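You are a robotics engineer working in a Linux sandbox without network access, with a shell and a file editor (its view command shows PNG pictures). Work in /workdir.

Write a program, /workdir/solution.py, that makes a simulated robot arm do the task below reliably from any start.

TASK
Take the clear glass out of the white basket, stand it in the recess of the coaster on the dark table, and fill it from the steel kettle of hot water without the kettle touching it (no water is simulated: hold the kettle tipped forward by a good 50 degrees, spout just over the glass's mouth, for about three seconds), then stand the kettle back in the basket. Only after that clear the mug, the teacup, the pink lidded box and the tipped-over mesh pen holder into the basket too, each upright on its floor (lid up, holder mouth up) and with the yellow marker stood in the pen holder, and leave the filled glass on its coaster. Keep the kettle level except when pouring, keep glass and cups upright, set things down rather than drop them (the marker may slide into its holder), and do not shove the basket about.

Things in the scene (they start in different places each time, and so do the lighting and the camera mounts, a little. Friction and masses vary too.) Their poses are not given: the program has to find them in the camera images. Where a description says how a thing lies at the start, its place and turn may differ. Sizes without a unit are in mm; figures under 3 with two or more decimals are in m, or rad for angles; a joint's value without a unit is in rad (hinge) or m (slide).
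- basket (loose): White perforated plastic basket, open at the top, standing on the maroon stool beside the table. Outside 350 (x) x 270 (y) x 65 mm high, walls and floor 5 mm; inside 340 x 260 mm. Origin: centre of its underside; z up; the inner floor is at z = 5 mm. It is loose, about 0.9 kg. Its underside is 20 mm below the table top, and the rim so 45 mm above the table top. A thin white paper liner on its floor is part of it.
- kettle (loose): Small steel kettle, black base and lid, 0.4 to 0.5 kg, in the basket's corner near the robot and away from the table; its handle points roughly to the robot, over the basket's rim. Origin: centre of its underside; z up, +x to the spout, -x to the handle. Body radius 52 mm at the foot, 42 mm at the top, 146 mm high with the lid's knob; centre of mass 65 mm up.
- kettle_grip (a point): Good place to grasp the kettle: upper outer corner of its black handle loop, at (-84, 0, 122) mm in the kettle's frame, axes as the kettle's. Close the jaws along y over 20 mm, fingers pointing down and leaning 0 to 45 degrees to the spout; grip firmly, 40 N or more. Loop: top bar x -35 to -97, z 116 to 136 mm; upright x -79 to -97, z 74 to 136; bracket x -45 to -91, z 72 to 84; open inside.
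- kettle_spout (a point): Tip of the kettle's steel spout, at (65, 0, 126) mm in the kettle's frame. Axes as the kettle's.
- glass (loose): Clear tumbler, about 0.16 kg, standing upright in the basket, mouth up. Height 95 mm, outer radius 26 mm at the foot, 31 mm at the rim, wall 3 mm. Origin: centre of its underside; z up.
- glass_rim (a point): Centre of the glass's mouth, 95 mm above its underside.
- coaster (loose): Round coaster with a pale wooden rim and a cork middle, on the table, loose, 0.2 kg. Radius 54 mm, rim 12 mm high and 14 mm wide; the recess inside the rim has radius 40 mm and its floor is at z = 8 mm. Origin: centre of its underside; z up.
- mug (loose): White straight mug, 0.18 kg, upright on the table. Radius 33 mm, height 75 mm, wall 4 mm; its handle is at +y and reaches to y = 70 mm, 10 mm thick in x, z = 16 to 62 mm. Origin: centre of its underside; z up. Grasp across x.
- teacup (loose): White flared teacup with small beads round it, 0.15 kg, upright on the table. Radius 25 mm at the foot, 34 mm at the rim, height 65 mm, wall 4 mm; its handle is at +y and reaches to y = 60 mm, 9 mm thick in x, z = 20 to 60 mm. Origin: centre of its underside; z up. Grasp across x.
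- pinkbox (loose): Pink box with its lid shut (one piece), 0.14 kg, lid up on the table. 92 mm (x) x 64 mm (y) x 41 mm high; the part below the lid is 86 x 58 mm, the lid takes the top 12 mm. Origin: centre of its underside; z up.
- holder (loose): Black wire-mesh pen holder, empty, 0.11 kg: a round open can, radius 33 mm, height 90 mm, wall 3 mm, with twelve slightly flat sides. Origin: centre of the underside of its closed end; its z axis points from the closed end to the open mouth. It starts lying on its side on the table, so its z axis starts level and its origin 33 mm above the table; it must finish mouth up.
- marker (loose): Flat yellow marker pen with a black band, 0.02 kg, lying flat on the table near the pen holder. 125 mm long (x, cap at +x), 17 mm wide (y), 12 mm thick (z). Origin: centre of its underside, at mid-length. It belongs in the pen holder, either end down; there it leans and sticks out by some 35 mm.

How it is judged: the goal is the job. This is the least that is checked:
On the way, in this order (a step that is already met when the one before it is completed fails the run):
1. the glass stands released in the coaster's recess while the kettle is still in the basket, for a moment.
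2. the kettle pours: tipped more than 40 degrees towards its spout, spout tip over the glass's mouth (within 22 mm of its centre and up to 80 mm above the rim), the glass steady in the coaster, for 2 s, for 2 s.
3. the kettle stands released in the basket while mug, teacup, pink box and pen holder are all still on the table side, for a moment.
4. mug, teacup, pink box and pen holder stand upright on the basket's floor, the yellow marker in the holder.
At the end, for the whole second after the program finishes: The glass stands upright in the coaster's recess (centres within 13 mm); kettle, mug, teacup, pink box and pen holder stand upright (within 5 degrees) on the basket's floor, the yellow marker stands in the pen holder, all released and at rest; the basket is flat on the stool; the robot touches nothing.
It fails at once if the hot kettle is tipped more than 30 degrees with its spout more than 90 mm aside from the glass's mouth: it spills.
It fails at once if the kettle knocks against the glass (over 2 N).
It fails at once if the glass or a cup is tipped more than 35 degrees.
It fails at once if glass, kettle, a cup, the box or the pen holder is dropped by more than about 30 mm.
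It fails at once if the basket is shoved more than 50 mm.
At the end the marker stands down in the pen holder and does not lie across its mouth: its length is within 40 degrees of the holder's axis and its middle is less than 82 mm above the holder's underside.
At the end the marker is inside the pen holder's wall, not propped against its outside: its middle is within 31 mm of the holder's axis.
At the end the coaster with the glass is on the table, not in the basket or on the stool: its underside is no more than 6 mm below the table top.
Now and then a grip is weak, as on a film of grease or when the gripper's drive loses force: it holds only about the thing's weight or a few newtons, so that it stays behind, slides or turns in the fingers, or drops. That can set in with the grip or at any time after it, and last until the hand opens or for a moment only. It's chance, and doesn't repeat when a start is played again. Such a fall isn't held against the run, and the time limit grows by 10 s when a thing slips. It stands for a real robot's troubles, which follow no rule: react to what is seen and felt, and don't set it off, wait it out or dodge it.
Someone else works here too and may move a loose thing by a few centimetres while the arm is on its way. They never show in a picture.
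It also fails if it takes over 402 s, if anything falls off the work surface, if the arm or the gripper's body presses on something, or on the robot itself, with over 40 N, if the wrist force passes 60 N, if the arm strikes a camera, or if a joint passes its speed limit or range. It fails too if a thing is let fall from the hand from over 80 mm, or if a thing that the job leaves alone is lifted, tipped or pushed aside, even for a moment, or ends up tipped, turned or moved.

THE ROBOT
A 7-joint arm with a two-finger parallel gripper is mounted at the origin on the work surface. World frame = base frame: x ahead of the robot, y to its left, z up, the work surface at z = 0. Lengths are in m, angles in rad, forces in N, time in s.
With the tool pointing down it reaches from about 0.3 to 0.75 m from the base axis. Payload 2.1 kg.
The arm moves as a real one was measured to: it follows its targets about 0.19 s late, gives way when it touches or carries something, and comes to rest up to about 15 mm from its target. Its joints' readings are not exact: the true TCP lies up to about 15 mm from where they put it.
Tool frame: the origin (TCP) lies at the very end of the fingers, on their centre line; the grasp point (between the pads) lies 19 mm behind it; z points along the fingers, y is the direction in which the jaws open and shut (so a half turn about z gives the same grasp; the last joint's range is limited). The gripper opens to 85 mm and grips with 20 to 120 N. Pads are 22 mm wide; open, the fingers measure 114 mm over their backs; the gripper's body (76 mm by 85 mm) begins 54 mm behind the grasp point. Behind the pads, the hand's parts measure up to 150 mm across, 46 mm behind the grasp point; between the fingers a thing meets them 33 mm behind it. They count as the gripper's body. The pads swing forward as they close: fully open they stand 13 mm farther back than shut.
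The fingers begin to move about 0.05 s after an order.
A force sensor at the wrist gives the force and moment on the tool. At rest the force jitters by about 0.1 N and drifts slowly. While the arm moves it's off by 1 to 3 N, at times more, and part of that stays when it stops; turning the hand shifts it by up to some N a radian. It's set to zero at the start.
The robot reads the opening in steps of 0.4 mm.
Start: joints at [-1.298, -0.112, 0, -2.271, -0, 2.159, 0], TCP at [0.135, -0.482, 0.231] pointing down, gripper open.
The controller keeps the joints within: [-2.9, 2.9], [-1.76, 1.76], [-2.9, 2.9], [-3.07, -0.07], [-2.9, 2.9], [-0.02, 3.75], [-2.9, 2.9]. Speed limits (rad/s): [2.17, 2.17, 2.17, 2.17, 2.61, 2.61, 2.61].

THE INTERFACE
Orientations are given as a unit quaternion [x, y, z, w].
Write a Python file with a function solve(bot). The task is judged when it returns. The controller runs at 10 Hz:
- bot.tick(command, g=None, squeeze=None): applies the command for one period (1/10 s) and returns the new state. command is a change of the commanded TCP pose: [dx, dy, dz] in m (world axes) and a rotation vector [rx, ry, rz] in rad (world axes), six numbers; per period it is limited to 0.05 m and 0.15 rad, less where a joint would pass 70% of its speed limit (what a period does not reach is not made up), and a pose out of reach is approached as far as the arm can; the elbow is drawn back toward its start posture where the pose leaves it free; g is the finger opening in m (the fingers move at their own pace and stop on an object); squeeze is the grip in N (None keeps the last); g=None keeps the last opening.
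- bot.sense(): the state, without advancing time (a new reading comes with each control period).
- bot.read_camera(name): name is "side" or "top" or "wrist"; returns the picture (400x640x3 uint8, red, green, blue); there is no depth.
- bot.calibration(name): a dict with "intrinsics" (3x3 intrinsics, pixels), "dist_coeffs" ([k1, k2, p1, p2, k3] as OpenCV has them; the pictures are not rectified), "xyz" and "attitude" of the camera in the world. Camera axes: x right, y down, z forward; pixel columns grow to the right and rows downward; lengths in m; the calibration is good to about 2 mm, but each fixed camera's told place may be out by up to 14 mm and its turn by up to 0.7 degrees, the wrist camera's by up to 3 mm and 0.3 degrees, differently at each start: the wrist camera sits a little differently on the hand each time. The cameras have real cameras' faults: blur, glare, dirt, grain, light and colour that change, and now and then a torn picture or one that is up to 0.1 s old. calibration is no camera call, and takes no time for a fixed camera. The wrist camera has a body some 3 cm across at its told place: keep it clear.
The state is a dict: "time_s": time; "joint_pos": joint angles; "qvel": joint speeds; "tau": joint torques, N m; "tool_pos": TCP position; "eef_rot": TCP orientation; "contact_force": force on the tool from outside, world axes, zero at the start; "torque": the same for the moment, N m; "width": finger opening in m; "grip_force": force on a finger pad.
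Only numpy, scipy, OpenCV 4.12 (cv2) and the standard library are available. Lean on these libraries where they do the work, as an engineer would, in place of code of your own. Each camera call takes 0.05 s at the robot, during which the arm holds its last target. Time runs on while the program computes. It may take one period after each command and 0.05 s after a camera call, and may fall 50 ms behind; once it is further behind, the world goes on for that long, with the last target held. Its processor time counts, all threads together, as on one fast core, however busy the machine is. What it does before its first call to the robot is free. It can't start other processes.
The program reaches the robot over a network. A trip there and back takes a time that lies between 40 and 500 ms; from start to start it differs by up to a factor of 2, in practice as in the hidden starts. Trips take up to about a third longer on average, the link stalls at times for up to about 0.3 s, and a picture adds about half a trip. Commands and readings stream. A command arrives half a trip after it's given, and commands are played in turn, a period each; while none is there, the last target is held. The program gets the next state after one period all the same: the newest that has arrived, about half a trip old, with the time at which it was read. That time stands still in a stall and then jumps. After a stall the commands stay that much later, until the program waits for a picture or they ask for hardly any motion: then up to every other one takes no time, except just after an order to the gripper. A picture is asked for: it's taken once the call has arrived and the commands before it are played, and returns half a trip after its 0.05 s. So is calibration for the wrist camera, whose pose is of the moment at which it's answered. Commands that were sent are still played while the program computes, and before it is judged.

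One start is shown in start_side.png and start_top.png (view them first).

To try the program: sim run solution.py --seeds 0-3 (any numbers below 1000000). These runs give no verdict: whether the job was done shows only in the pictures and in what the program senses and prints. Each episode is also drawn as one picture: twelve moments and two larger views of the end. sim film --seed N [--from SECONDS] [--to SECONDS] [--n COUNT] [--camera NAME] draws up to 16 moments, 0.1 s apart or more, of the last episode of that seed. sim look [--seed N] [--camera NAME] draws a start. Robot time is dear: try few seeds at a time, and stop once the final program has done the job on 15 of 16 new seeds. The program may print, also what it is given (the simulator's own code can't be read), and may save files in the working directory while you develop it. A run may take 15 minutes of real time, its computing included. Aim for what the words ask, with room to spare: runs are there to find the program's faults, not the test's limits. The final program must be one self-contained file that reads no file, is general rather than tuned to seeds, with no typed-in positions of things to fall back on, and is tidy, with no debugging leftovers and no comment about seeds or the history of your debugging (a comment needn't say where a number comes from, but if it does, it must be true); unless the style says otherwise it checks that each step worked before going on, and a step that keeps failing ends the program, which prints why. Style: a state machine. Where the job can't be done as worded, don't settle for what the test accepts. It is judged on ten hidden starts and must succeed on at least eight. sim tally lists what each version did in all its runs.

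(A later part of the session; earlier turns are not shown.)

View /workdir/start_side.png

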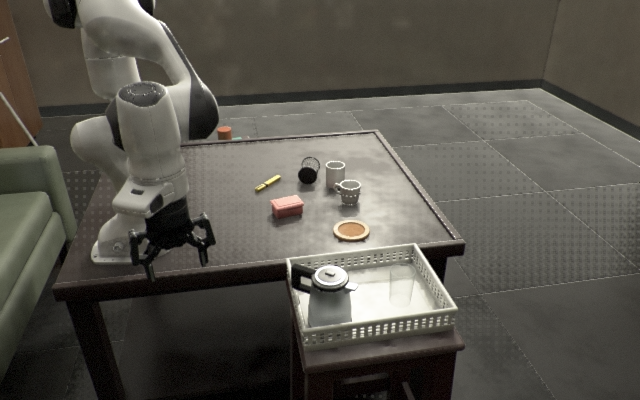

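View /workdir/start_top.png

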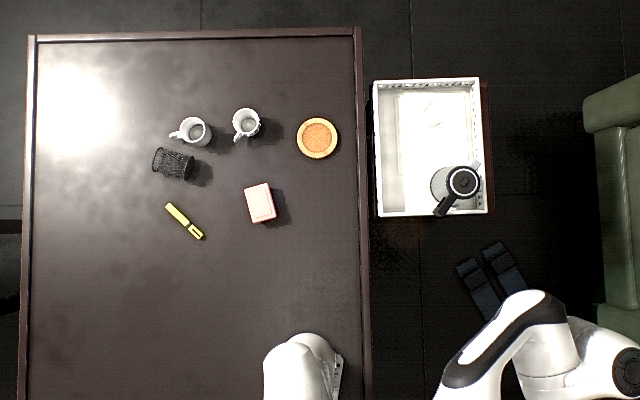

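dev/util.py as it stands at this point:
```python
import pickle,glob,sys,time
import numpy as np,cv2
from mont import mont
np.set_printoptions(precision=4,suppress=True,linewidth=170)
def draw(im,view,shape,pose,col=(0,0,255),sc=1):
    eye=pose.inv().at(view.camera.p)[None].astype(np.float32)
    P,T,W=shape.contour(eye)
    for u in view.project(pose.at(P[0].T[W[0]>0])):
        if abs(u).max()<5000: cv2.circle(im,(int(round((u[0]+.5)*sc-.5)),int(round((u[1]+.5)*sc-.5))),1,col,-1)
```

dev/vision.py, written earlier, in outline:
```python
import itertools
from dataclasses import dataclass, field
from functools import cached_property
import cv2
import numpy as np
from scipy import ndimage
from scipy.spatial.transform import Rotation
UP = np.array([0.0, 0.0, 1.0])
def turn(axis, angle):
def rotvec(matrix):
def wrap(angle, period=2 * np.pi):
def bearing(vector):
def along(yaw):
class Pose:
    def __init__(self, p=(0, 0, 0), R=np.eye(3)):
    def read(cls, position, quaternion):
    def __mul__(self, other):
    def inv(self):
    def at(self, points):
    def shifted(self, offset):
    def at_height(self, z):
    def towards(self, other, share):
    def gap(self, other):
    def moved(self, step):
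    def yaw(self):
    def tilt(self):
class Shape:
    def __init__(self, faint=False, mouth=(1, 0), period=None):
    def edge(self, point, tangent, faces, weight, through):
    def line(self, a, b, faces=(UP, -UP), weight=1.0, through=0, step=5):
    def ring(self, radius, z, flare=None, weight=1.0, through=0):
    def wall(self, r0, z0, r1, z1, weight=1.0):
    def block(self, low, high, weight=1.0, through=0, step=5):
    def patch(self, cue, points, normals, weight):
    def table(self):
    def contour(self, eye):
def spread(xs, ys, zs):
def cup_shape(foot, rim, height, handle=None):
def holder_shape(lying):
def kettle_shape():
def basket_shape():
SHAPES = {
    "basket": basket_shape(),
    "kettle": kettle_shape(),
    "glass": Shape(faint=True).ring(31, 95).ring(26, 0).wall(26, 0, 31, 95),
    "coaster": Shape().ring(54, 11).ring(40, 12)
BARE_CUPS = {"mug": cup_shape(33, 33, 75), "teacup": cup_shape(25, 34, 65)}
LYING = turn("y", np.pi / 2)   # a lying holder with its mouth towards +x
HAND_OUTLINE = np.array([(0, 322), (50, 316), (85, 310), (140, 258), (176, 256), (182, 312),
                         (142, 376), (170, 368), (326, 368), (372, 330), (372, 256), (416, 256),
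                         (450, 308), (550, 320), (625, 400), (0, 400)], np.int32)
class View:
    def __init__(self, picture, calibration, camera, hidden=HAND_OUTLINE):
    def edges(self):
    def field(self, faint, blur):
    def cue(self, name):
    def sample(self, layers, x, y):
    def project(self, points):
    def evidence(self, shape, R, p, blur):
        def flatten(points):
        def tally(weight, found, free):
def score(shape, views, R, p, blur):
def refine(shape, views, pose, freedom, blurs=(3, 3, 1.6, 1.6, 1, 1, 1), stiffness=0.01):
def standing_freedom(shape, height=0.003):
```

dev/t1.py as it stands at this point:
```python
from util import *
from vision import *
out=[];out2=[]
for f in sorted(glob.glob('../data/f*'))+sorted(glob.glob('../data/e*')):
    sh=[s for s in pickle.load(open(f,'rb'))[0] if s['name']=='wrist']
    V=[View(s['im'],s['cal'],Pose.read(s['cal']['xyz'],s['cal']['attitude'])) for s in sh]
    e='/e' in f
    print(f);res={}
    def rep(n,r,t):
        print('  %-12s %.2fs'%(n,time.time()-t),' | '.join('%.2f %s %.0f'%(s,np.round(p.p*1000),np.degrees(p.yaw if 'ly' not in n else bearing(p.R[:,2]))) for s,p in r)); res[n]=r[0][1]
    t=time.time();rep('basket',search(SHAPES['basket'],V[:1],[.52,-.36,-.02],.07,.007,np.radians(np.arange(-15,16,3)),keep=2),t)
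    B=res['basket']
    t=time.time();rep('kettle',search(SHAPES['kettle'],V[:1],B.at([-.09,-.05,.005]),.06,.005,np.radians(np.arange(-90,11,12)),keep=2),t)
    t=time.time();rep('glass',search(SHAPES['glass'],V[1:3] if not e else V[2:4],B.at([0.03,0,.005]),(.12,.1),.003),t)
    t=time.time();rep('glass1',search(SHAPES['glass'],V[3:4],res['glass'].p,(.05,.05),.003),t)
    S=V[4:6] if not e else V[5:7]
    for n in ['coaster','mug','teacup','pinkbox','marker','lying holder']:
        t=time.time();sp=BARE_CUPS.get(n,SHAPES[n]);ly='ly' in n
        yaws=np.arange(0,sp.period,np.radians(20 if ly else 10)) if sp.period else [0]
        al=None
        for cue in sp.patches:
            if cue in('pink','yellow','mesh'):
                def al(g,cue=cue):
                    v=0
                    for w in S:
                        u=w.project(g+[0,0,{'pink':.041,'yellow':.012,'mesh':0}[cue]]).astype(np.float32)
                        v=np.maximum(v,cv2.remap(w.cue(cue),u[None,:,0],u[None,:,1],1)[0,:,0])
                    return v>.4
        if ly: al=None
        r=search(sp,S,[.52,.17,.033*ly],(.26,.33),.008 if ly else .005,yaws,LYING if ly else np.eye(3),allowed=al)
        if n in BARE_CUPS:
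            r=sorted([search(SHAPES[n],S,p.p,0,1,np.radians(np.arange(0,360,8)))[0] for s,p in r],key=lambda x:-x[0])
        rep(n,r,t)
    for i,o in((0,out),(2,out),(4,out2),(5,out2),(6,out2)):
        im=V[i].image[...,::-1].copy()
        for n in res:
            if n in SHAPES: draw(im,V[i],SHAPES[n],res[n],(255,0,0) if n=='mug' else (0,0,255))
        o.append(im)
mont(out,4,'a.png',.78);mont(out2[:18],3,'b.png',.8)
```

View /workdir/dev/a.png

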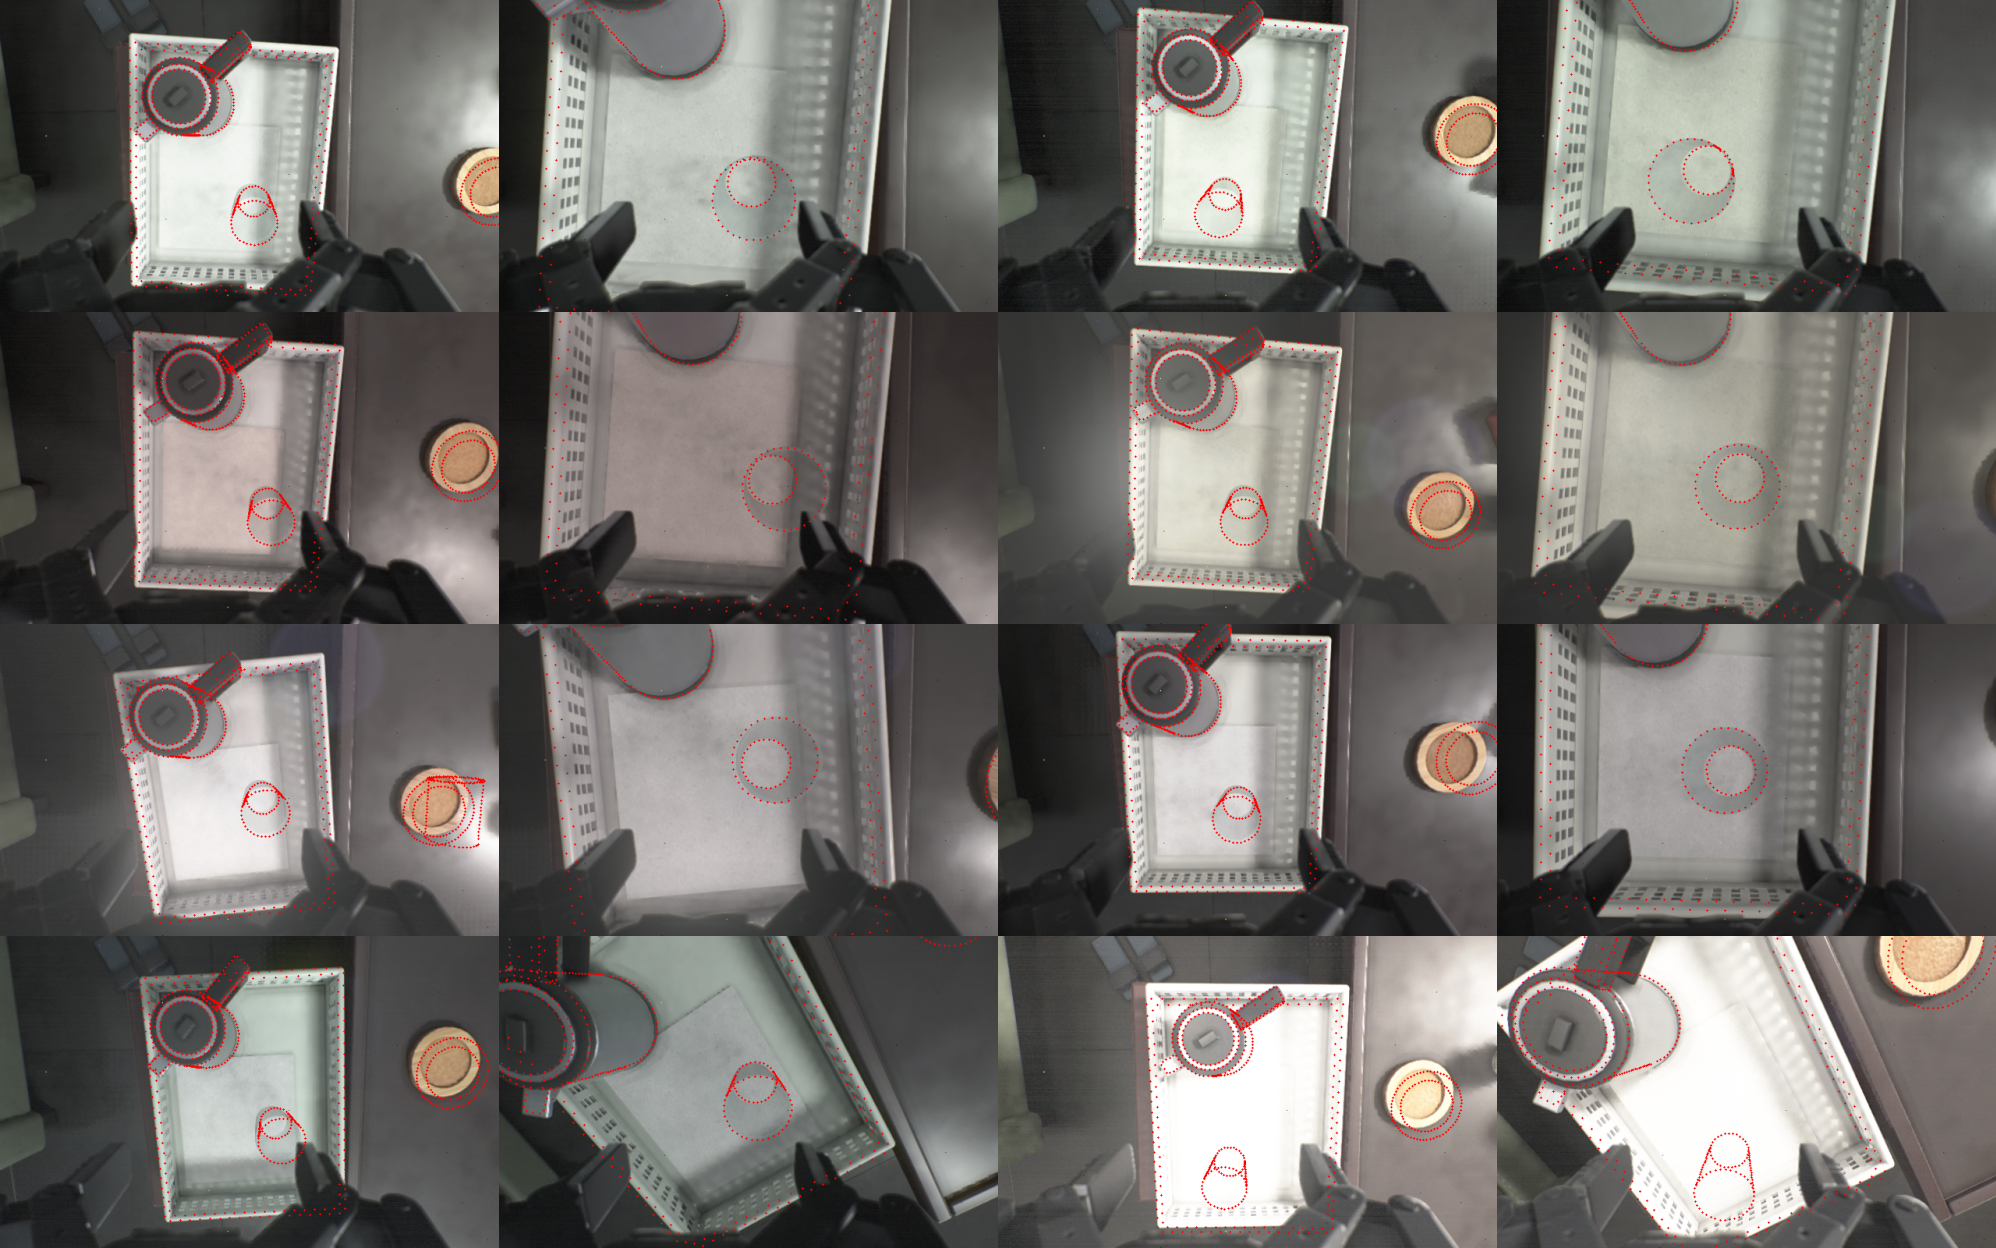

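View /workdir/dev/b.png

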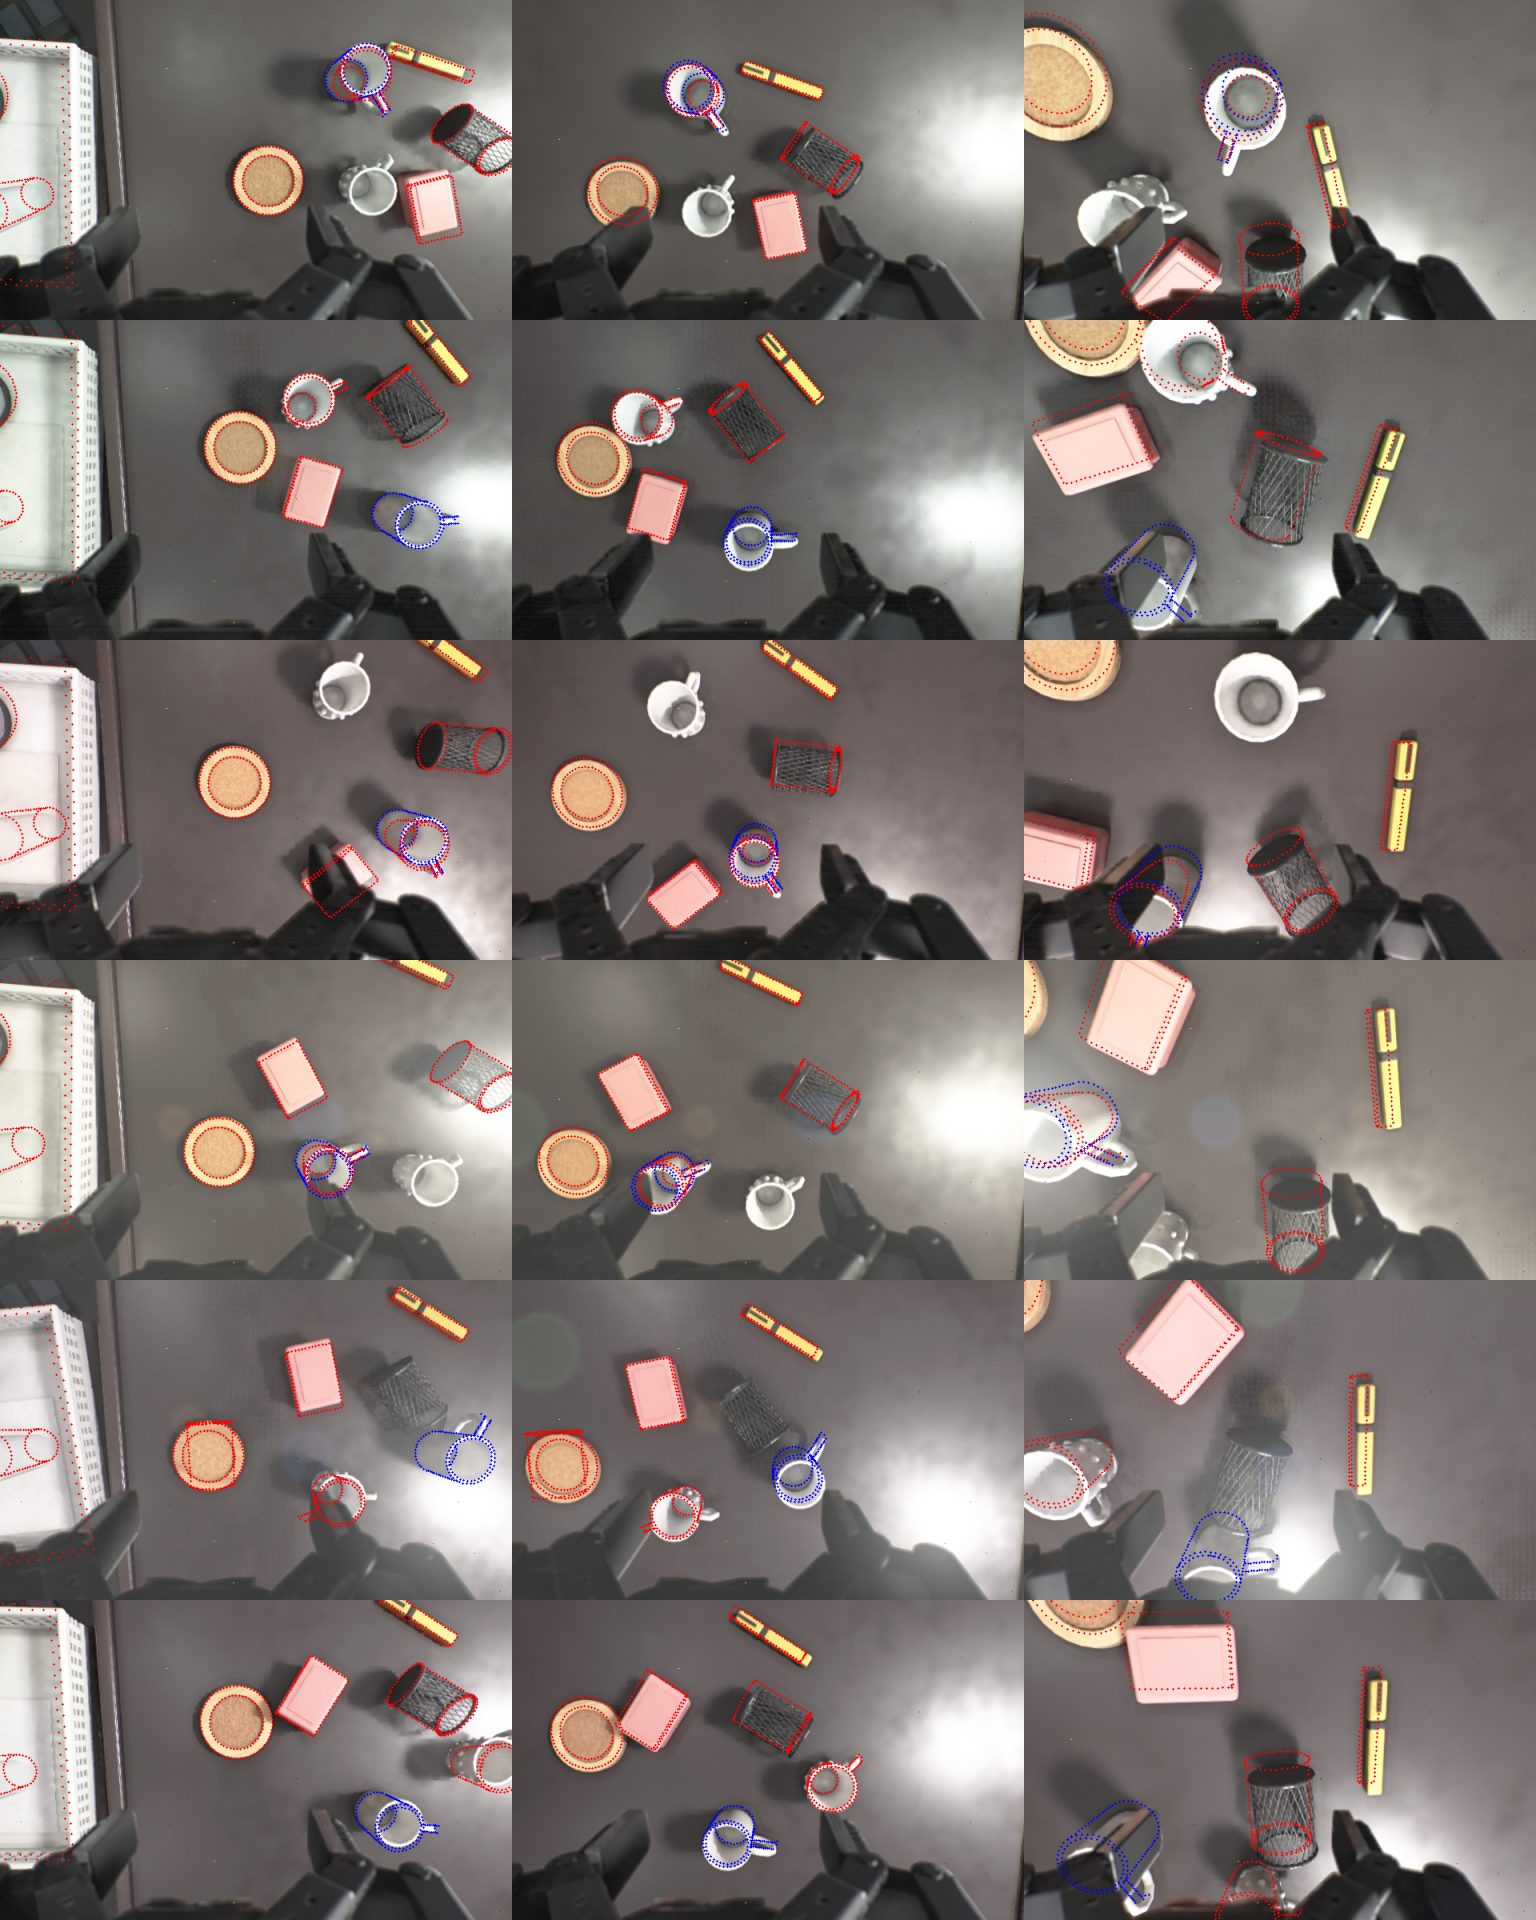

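```bash
cd /workdir/dev; cat > t2.py <<'E'
from util import *
from vision import *
# per-view fits
import re
txt=open('t1.out').read()
obs=[]
for blk in txt.split('../data/')[1:]:
    f='../data/'+blk.split()[0]
    c={}
    for l in blk.splitlines()[1:]:
        n=l[2:14].strip()
        c[n]=[(float(m[0]),np.array(m[1].split(),float)/1000,np.radians(float(m[2]))) for m in re.findall(r'(-?\d\.\d\d) \[(.*?)\] (-?\d+)',l)]
    P={n:c[n][0] for n in ['kettle','glass','coaster','pinkbox','marker','mug']}
    P['teacup']=[x for x in c['teacup'] if np.linalg.norm(x[1]-P['mug'][1])>.05][0]
    shots,log=pickle.load(open(f,'rb'))
    sh=[s for s in shots if s['name']=='wrist'][:9]
    for i,s in enumerate(sh):
        V=View(s['im'],s['cal'],Pose.read(s['cal']['xyz'],s['cal']['attitude']))
        L=[l for l in log if l['time_s']<=s['s']['time_s']]
        for n,(sc,p,y) in P.items():
            u=V.project(p+[0,0,.03])
            if not(30<u[0]<610 and 20<u[1]<330):continue
            r=search(SHAPES[n],[V],p,.02,.004,[y-.1,y,y+.1],keep=1)[0]
            if r[0]>.5:
                obs.append(dict(f=f,i=i,n=n,sc=r[0],p=r[1].p,R=r[1].R,s=s['s'],cam=(V.camera.p,V.camera.R),cp=L[-1]['cp'],cr=L[-1]['cr']))
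                print(f[8:],i,n,'%.2f'%r[0],np.round(r[1].p*1000,1),'%.1f'%np.degrees(r[1].yaw))
pickle.dump(obs,open('obs.pkl','wb'))
E
sed -i 's/if ly: al=None/if ly: continue/' t1.py; OMP_NUM_THREADS=1 python3 t1.py > t1.out; OMP_NUM_THREADS=1 python3 t2.py | sort -s -k1,1 -k3,3 | head -90
cat > t3.py <<'E'
from util import *
from vision import *
from scipy.optimize import least_squares
def fk(q):
    a=[0,0,0,.0825,-.0825,0,.088];d=[.333,0,.316,0,.384,0,.2804];al=np.array([0,-1,1,1,-1,1,1])*np.pi/2
    T=np.eye(4)
    for i in range(7):
        c,s,ca,sa=np.cos(q[i]),np.sin(q[i]),np.cos(al[i]),np.sin(al[i])
        T=T@np.array([[c,-s,0,a[i]],[s*ca,c*ca,-sa,-d[i]*sa],[s*sa,c*sa,ca,d[i]*ca],[0,0,0,1]])
    return Pose(T[:3,3],T[:3,:3])
obs=pickle.load(open('obs.pkl','rb'))
obs=[o for o in obs if not(o['f'].endswith('330445.pkl') and o['n']=='coaster' and o['i']<4) and not(o['f'].endswith('346880.pkl') and o['n']=='coaster' and o['i']<4)]
fs=sorted({o['f'] for o in obs});keys=sorted({(o['f'],o['n']) for o in obs})
H={'kettle':.135,'glass':.06,'coaster':.012,'pinkbox':.04,'marker':.011,'mug':.07,'teacup':.06}
for o in obs:
    q=o['s']['joint_pos'];T=fk(q);C=Pose(*o['cam']);o['he']=T.inv()*C;o['loc']=C.inv().at(o['p']+[0,0,H[o['n']]])
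    J=np.array([T.gap(fk(q+1e-5*e))/1e-5 for e in np.eye(7)]).T;o['J']=J;o['T']=T
    o['e']=np.linalg.pinv(J)@T.gap(Pose.read(o['cp'],o['cr']))
def run(name,n,model,sig):
    def res(x):
        a=x[:n];he=x[n:n+6*len(fs)].reshape(-1,6);P=x[n+6*len(fs):].reshape(-1,2);r=[]
        for o in obs:
            k=fs.index(o['f']);C=o['T'].moved(o['J']@model(a,o,k))*o['he'].moved(he[k])
            l=C.inv().at([*P[keys.index((o['f'],o['n']))],H[o['n']]-.015*(o['n'] in('kettle','glass'))]);m=o['loc']
            r+=[*((l[:2]/l[2]-m[:2]/m[2])*360),(l[2]-m[2])/.005]
        return np.r_[r,a/sig,(he/[.0017,.0017,.0017,.003,.003,.003]).ravel()]
    x0=np.r_[np.zeros(n+6*len(fs)),np.ravel([[o['p'][:2] for o in obs if (o['f'],o['n'])==k][0] for k in keys])]
    s=least_squares(res,x0,loss='soft_l1',x_scale=.01,max_nfev=12);r=s.fun[:3*len(obs)].reshape(-1,3)
    print(name,'cost %.0f'%s.cost,'rms',np.sqrt((r**2).mean(0)),'\n',s.x[:n].reshape(-1,7) if n%7==0 else s.x[:n]); return s
run('none',7,lambda a,o,k:0*a,1)
run('cmd',7,lambda a,o,k:a*o['e'],1)
s=run('off',7,lambda a,o,k:a,.02);print(s.x[7:55].reshape(-1,6))
run('off+tau',14,lambda a,o,k:a[:7]+a[7:]*o['s']['tau']/20,.02)
run('off+cmd',14,lambda a,o,k:a[:7]+a[7:]*o['e']*50,.02)
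run('off per seed',56,lambda a,o,k:a[7*k:7*k+7],.02)
E
OMP_NUM_THREADS=1 python3 t3.py
```

```text
e316338.pkl 0 coaster 0.79 [488.3 -43.   -3.8] -5.7
e316338.pkl 3 coaster 0.73 [491.3 -35.   -2.9] -5.7
e316338.pkl 4 coaster 0.89 [498.9 -32.9   2.8] 0.0
e316338.pkl 5 coaster 0.84 [505.9 -36.5   5.3] -5.7
e316338.pkl 6 coaster 0.81 [504.1 -31.1   6.6] -5.7
e316338.pkl 0 glass 0.63 [ 582.  -309.4  -10.1] 0.0
e316338.pkl 1 glass 0.55 [ 583.7 -299.   -10.3] 5.7
e316338.pkl 2 glass 0.56 [ 584.8 -303.8  -10.2] 0.0
e316338.pkl 3 glass 0.59 [ 587.4 -302.6  -11. ] -5.7
e316338.pkl 4 glass 0.56 [ 596.4 -305.5   -7. ] 5.7
e316338.pkl 0 kettle 0.64 [ 439.6 -414.8  -15.3] -42.6
e316338.pkl 1 kettle 0.56 [ 445.7 -407.   -12.4] -41.0
e316338.pkl 5 marker 0.66 [326.1 343.2  -2.6] 81.3
e316338.pkl 7 marker 0.65 [325.4 351.5  -0.9] 82.4
e316338.pkl 8 marker 0.68 [325.3 359.4  -0.1] 82.7
e316338.pkl 5 mug 0.72 [584.3 362.8  -1.4] 61.2
e316338.pkl 6 mug 0.62 [579.4 368.6  -1.4] 62.7
e316338.pkl 7 mug 0.50 [586.5 373.6  -0.3] 59.2
e316338.pkl 4 pinkbox 0.79 [520.3 137.6  -3.9] 138.9
e316338.pkl 5 pinkbox 0.91 [526.9 132.2  -0.1] 138.1
e316338.pkl 6 pinkbox 0.84 [523.4 136.8   0.8] 138.3
e316338.pkl 7 pinkbox 0.73 [529.8 140.1   3.5] 138.2
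e316338.pkl 5 teacup 0.71 [687.3 154.8   4.3] -42.1
e343739.pkl 0 coaster 0.77 [537.4 -77.1  -1.1] -5.7
e343739.pkl 3 coaster 0.64 [540.1 -69.1  -0.2] -5.7
e343739.pkl 4 coaster 0.88 [548.3 -65.5   6.7] -5.7
e343739.pkl 5 coaster 0.64 [555.9 -70.2   7.9] -5.7
e343739.pkl 6 coaster 0.60 [552.9 -62.   10.3] 0.0
e343739.pkl 3 glass 0.50 [ 654.4 -378.3  -14.5] 0.0
e343739.pkl 0 kettle 0.63 [ 452.8 -388.1  -17.4] -58.8
e343739.pkl 8 marker 0.55 [358.1 339.3  -0.1] 61.1
e343739.pkl 4 mug 0.58 [588.6 175.1  -1.3] 22.5
e343739.pkl 5 mug 0.56 [598.6 169.9   1.2] 27.8
e343739.pkl 4 teacup 0.51 [496.5  83.    1. ] 55.1
e343739.pkl 6 teacup 0.54 [500.6  85.1   6.3] 54.4
f319035.pkl 4 coaster 0.91 [602.4  60.1  -0.4] -5.7
f319035.pkl 5 coaster 0.69 [609.5  61.2   1.1] 0.0
f319035.pkl 0 glass 0.51 [ 615.5 -321.1  -16.5] -5.7
f319035.pkl 2 glass 0.51 [ 619.4 -318.2  -16.3] -5.7
f319035.pkl 0 kettle 0.68 [ 456.2 -399.3  -17.5] -50.1
f319035.pkl 4 marker 0.59 [423.7 297.4   0.2] 71.0
f319035.pkl 5 marker 0.77 [430.5 309.8   0.2] 71.3
f319035.pkl 6 marker 0.66 [425.9 315.6   1.5] 72.6
f319035.pkl 4 mug 0.65 [447.9 186.2  -7.4] -51.2
f319035.pkl 5 mug 0.64 [454.6 188.7  -4.4] -54.5
f319035.pkl 6 mug 0.68 [452.8 196.2   0.5] -53.3
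f319035.pkl 4 pinkbox 0.52 [636.3 305.7  -3.8] 12.8
f319035.pkl 5 pinkbox 0.76 [646.9 308.6  -0.5] 12.6
f319035.pkl 4 teacup 0.65 [611.5 203.2  -4.3] 54.4
f319035.pkl 5 teacup 0.61 [620.  205.3  -0.5] 55.0
f323091.pkl 4 coaster 0.91 [519.7  18.5  -0.4] -5.7
f323091.pkl 5 coaster 0.78 [525.5  20.2   0.4] 0.0
f323091.pkl 0 glass 0.65 [ 601.8 -360.4  -11.5] -5.7
f323091.pkl 1 glass 0.54 [ 605.  -359.6  -10.2] -5.7
f323091.pkl 2 glass 0.64 [ 605.7 -361.3   -8.3] 0.0
f323091.pkl 3 glass 0.54 [ 606.2 -358.9  -10.3] 5.7
f323091.pkl 0 kettle 0.67 [ 425.8 -384.1  -18.8] -50.7
f323091.pkl 4 marker 0.81 [377.6 319.2  -6.1] 42.4
f323091.pkl 5 marker 0.83 [383.7 325.4  -5.2] 42.5
f323091.pkl 6 marker 0.64 [375.4 332.6  -5.2] 43.7
f323091.pkl 4 mug 0.72 [629.1 263.   -4.4] -1.0
f323091.pkl 5 mug 0.69 [637.2 263.7  -1.6] -0.9
f323091.pkl 4 pinkbox 0.71 [586.2 121.7  -2.6] 163.6
f323091.pkl 5 pinkbox 0.54 [593.5 126.3  -3.1] 161.7
f323091.pkl 6 pinkbox 0.65 [593.1 133.6   0.1] 163.9
f323091.pkl 4 teacup 0.71 [458.9 114.1  -3.4] 29.6
f323091.pkl 5 teacup 0.61 [464.3 116.5  -0.5] 28.6
f323091.pkl 6 teacup 0.57 [461.6 124.    1.6] 31.2
f330445.pkl 4 coaster 0.90 [541.1   9.5   1. ] -5.7
f330445.pkl 5 coaster 0.78 [547.   12.3   4.7] 5.7
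f330445.pkl 0 glass 0.51 [ 600.5 -297.4  -17. ] 5.7
f330445.pkl 3 glass 0.54 [ 606.3 -287.4  -12.9] -5.7
f330445.pkl 0 kettle 0.62 [ 428.2 -382.2  -17.2] -57.2
f330445.pkl 5 marker 0.71 [355.1 334.8  -3. ] 56.3
f330445.pkl 6 marker 0.69 [350.3 338.   -2.2] 57.3
f330445.pkl 4 mug 0.70 [624.1 270.3  -6.2] -57.0
f330445.pkl 5 mug 0.67 [632.  271.7  -3.8] -60.1
f330445.pkl 5 pinkbox 0.76 [692.9 163.7   5.7] 128.5
f330445.pkl 4 teacup 0.60 [418.4 161.4  -6.1] 61.7
f330445.pkl 6 teacup 0.68 [422.7 168.3   0.7] 62.0
f334781.pkl 0 coaster 0.71 [604.1 -24.1  -0.8] 5.7
f334781.pkl 4 coaster 0.90 [617.2 -15.8   4.5] 5.7
f334781.pkl 5 coaster 0.76 [623.2 -14.4   6.4] 0.0
f334781.pkl 0 glass 0.58 [ 596.9 -330.4  -14. ] 0.0
f334781.pkl 1 glass 0.52 [ 602.2 -327.9  -14. ] -5.7
f334781.pkl 2 glass 0.55 [ 601.1 -328.6  -12.5] 0.0
f334781.pkl 3 glass 0.57 [ 600.8 -323.1  -11.4] 5.7
f334781.pkl 0 kettle 0.64 [ 428.9 -391.   -16.1] -60.0
f334781.pkl 6 marker 0.60 [338.9 283.    1.1] 67.0
f334781.pkl 4 mug 0.59 [635.1 138.1  -0. ] 21.5
none cost 339 rms [2.2546 1.9455 0.6786] 
 [[0. 0. 0. 0. 0. 0. 0.]]
cmd cost 353 rms [2.3573 2.1517 0.6593] 
 [[ 0.0007  0.0052 -0.0001 -0.0068 -0.0033  0.0016 -0.0012]]
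off cost 87 rms [0.8678 0.8537 0.5546] 
 [[-0.0132 -0.     -0.0073 -0.0044  0.0267 -0.0027  0.0014]]
[[-0.0006  0.0001  0.0009  0.0027  0.0008  0.0019]
 [ 0.001   0.0003  0.001   0.0006  0.0001  0.0014]
 [-0.0011 -0.0002 -0.0016 -0.0003  0.0007  0.0008]
 [-0.0013  0.0002 -0.001  -0.0016 -0.0005 -0.0005]
 [ 0.0017  0.0006 -0.0022  0.0003  0.0009 -0.002 ]
 [-0.0006 -0.0012 -0.0013 -0.0009 -0.0004 -0.0002]
 [ 0.0006  0.0005 -0.0007 -0.     -0.0007 -0.0003]
 [-0.     -0.0002  0.0011 -0.0003 -0.0005 -0.0006]]
off+tau cost 79 rms [0.8132 0.7663 0.5523] 
 [[-0.014   0.0034 -0.0066 -0.0041  0.0262 -0.0052  0.0015]
 [-0.0002  0.0009  0.0078  0.0024 -0.0011 -0.0016 -0.0007]]
off+cmd cost 87 rms [0.8841 0.8757 0.5356] 
 [[-0.012   0.0006 -0.007  -0.0032  0.0258 -0.0035  0.001 ]
 [-0.0004 -0.0008 -0.0007 -0.0006 -0.0005 -0.0007 -0.0033]]
off per seed cost 155 rms [1.2861 1.3272 0.5405] 
 [[-0.0089  0.0042 -0.0056 -0.004   0.0216 -0.0018  0.0051]
 [-0.0016  0.0015 -0.0002 -0.002   0.0149 -0.002   0.0075]
 [-0.0057  0.0006 -0.0034 -0.0015  0.012  -0.0009  0.0055]
 [-0.0052  0.001  -0.004  -0.0016  0.0129 -0.0006  0.0063]
 [-0.0045 -0.0008 -0.0033 -0.0013  0.0119 -0.0012  0.0025]
 [-0.006   0.0006 -0.0045 -0.0016  0.014  -0.0026  0.0065]
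 [-0.0065  0.0021 -0.0046 -0.004   0.0168 -0.0028  0.0058]
 [-0.0049  0.0016 -0.0041 -0.0014  0.0127  0.0006  0.0037]]
```

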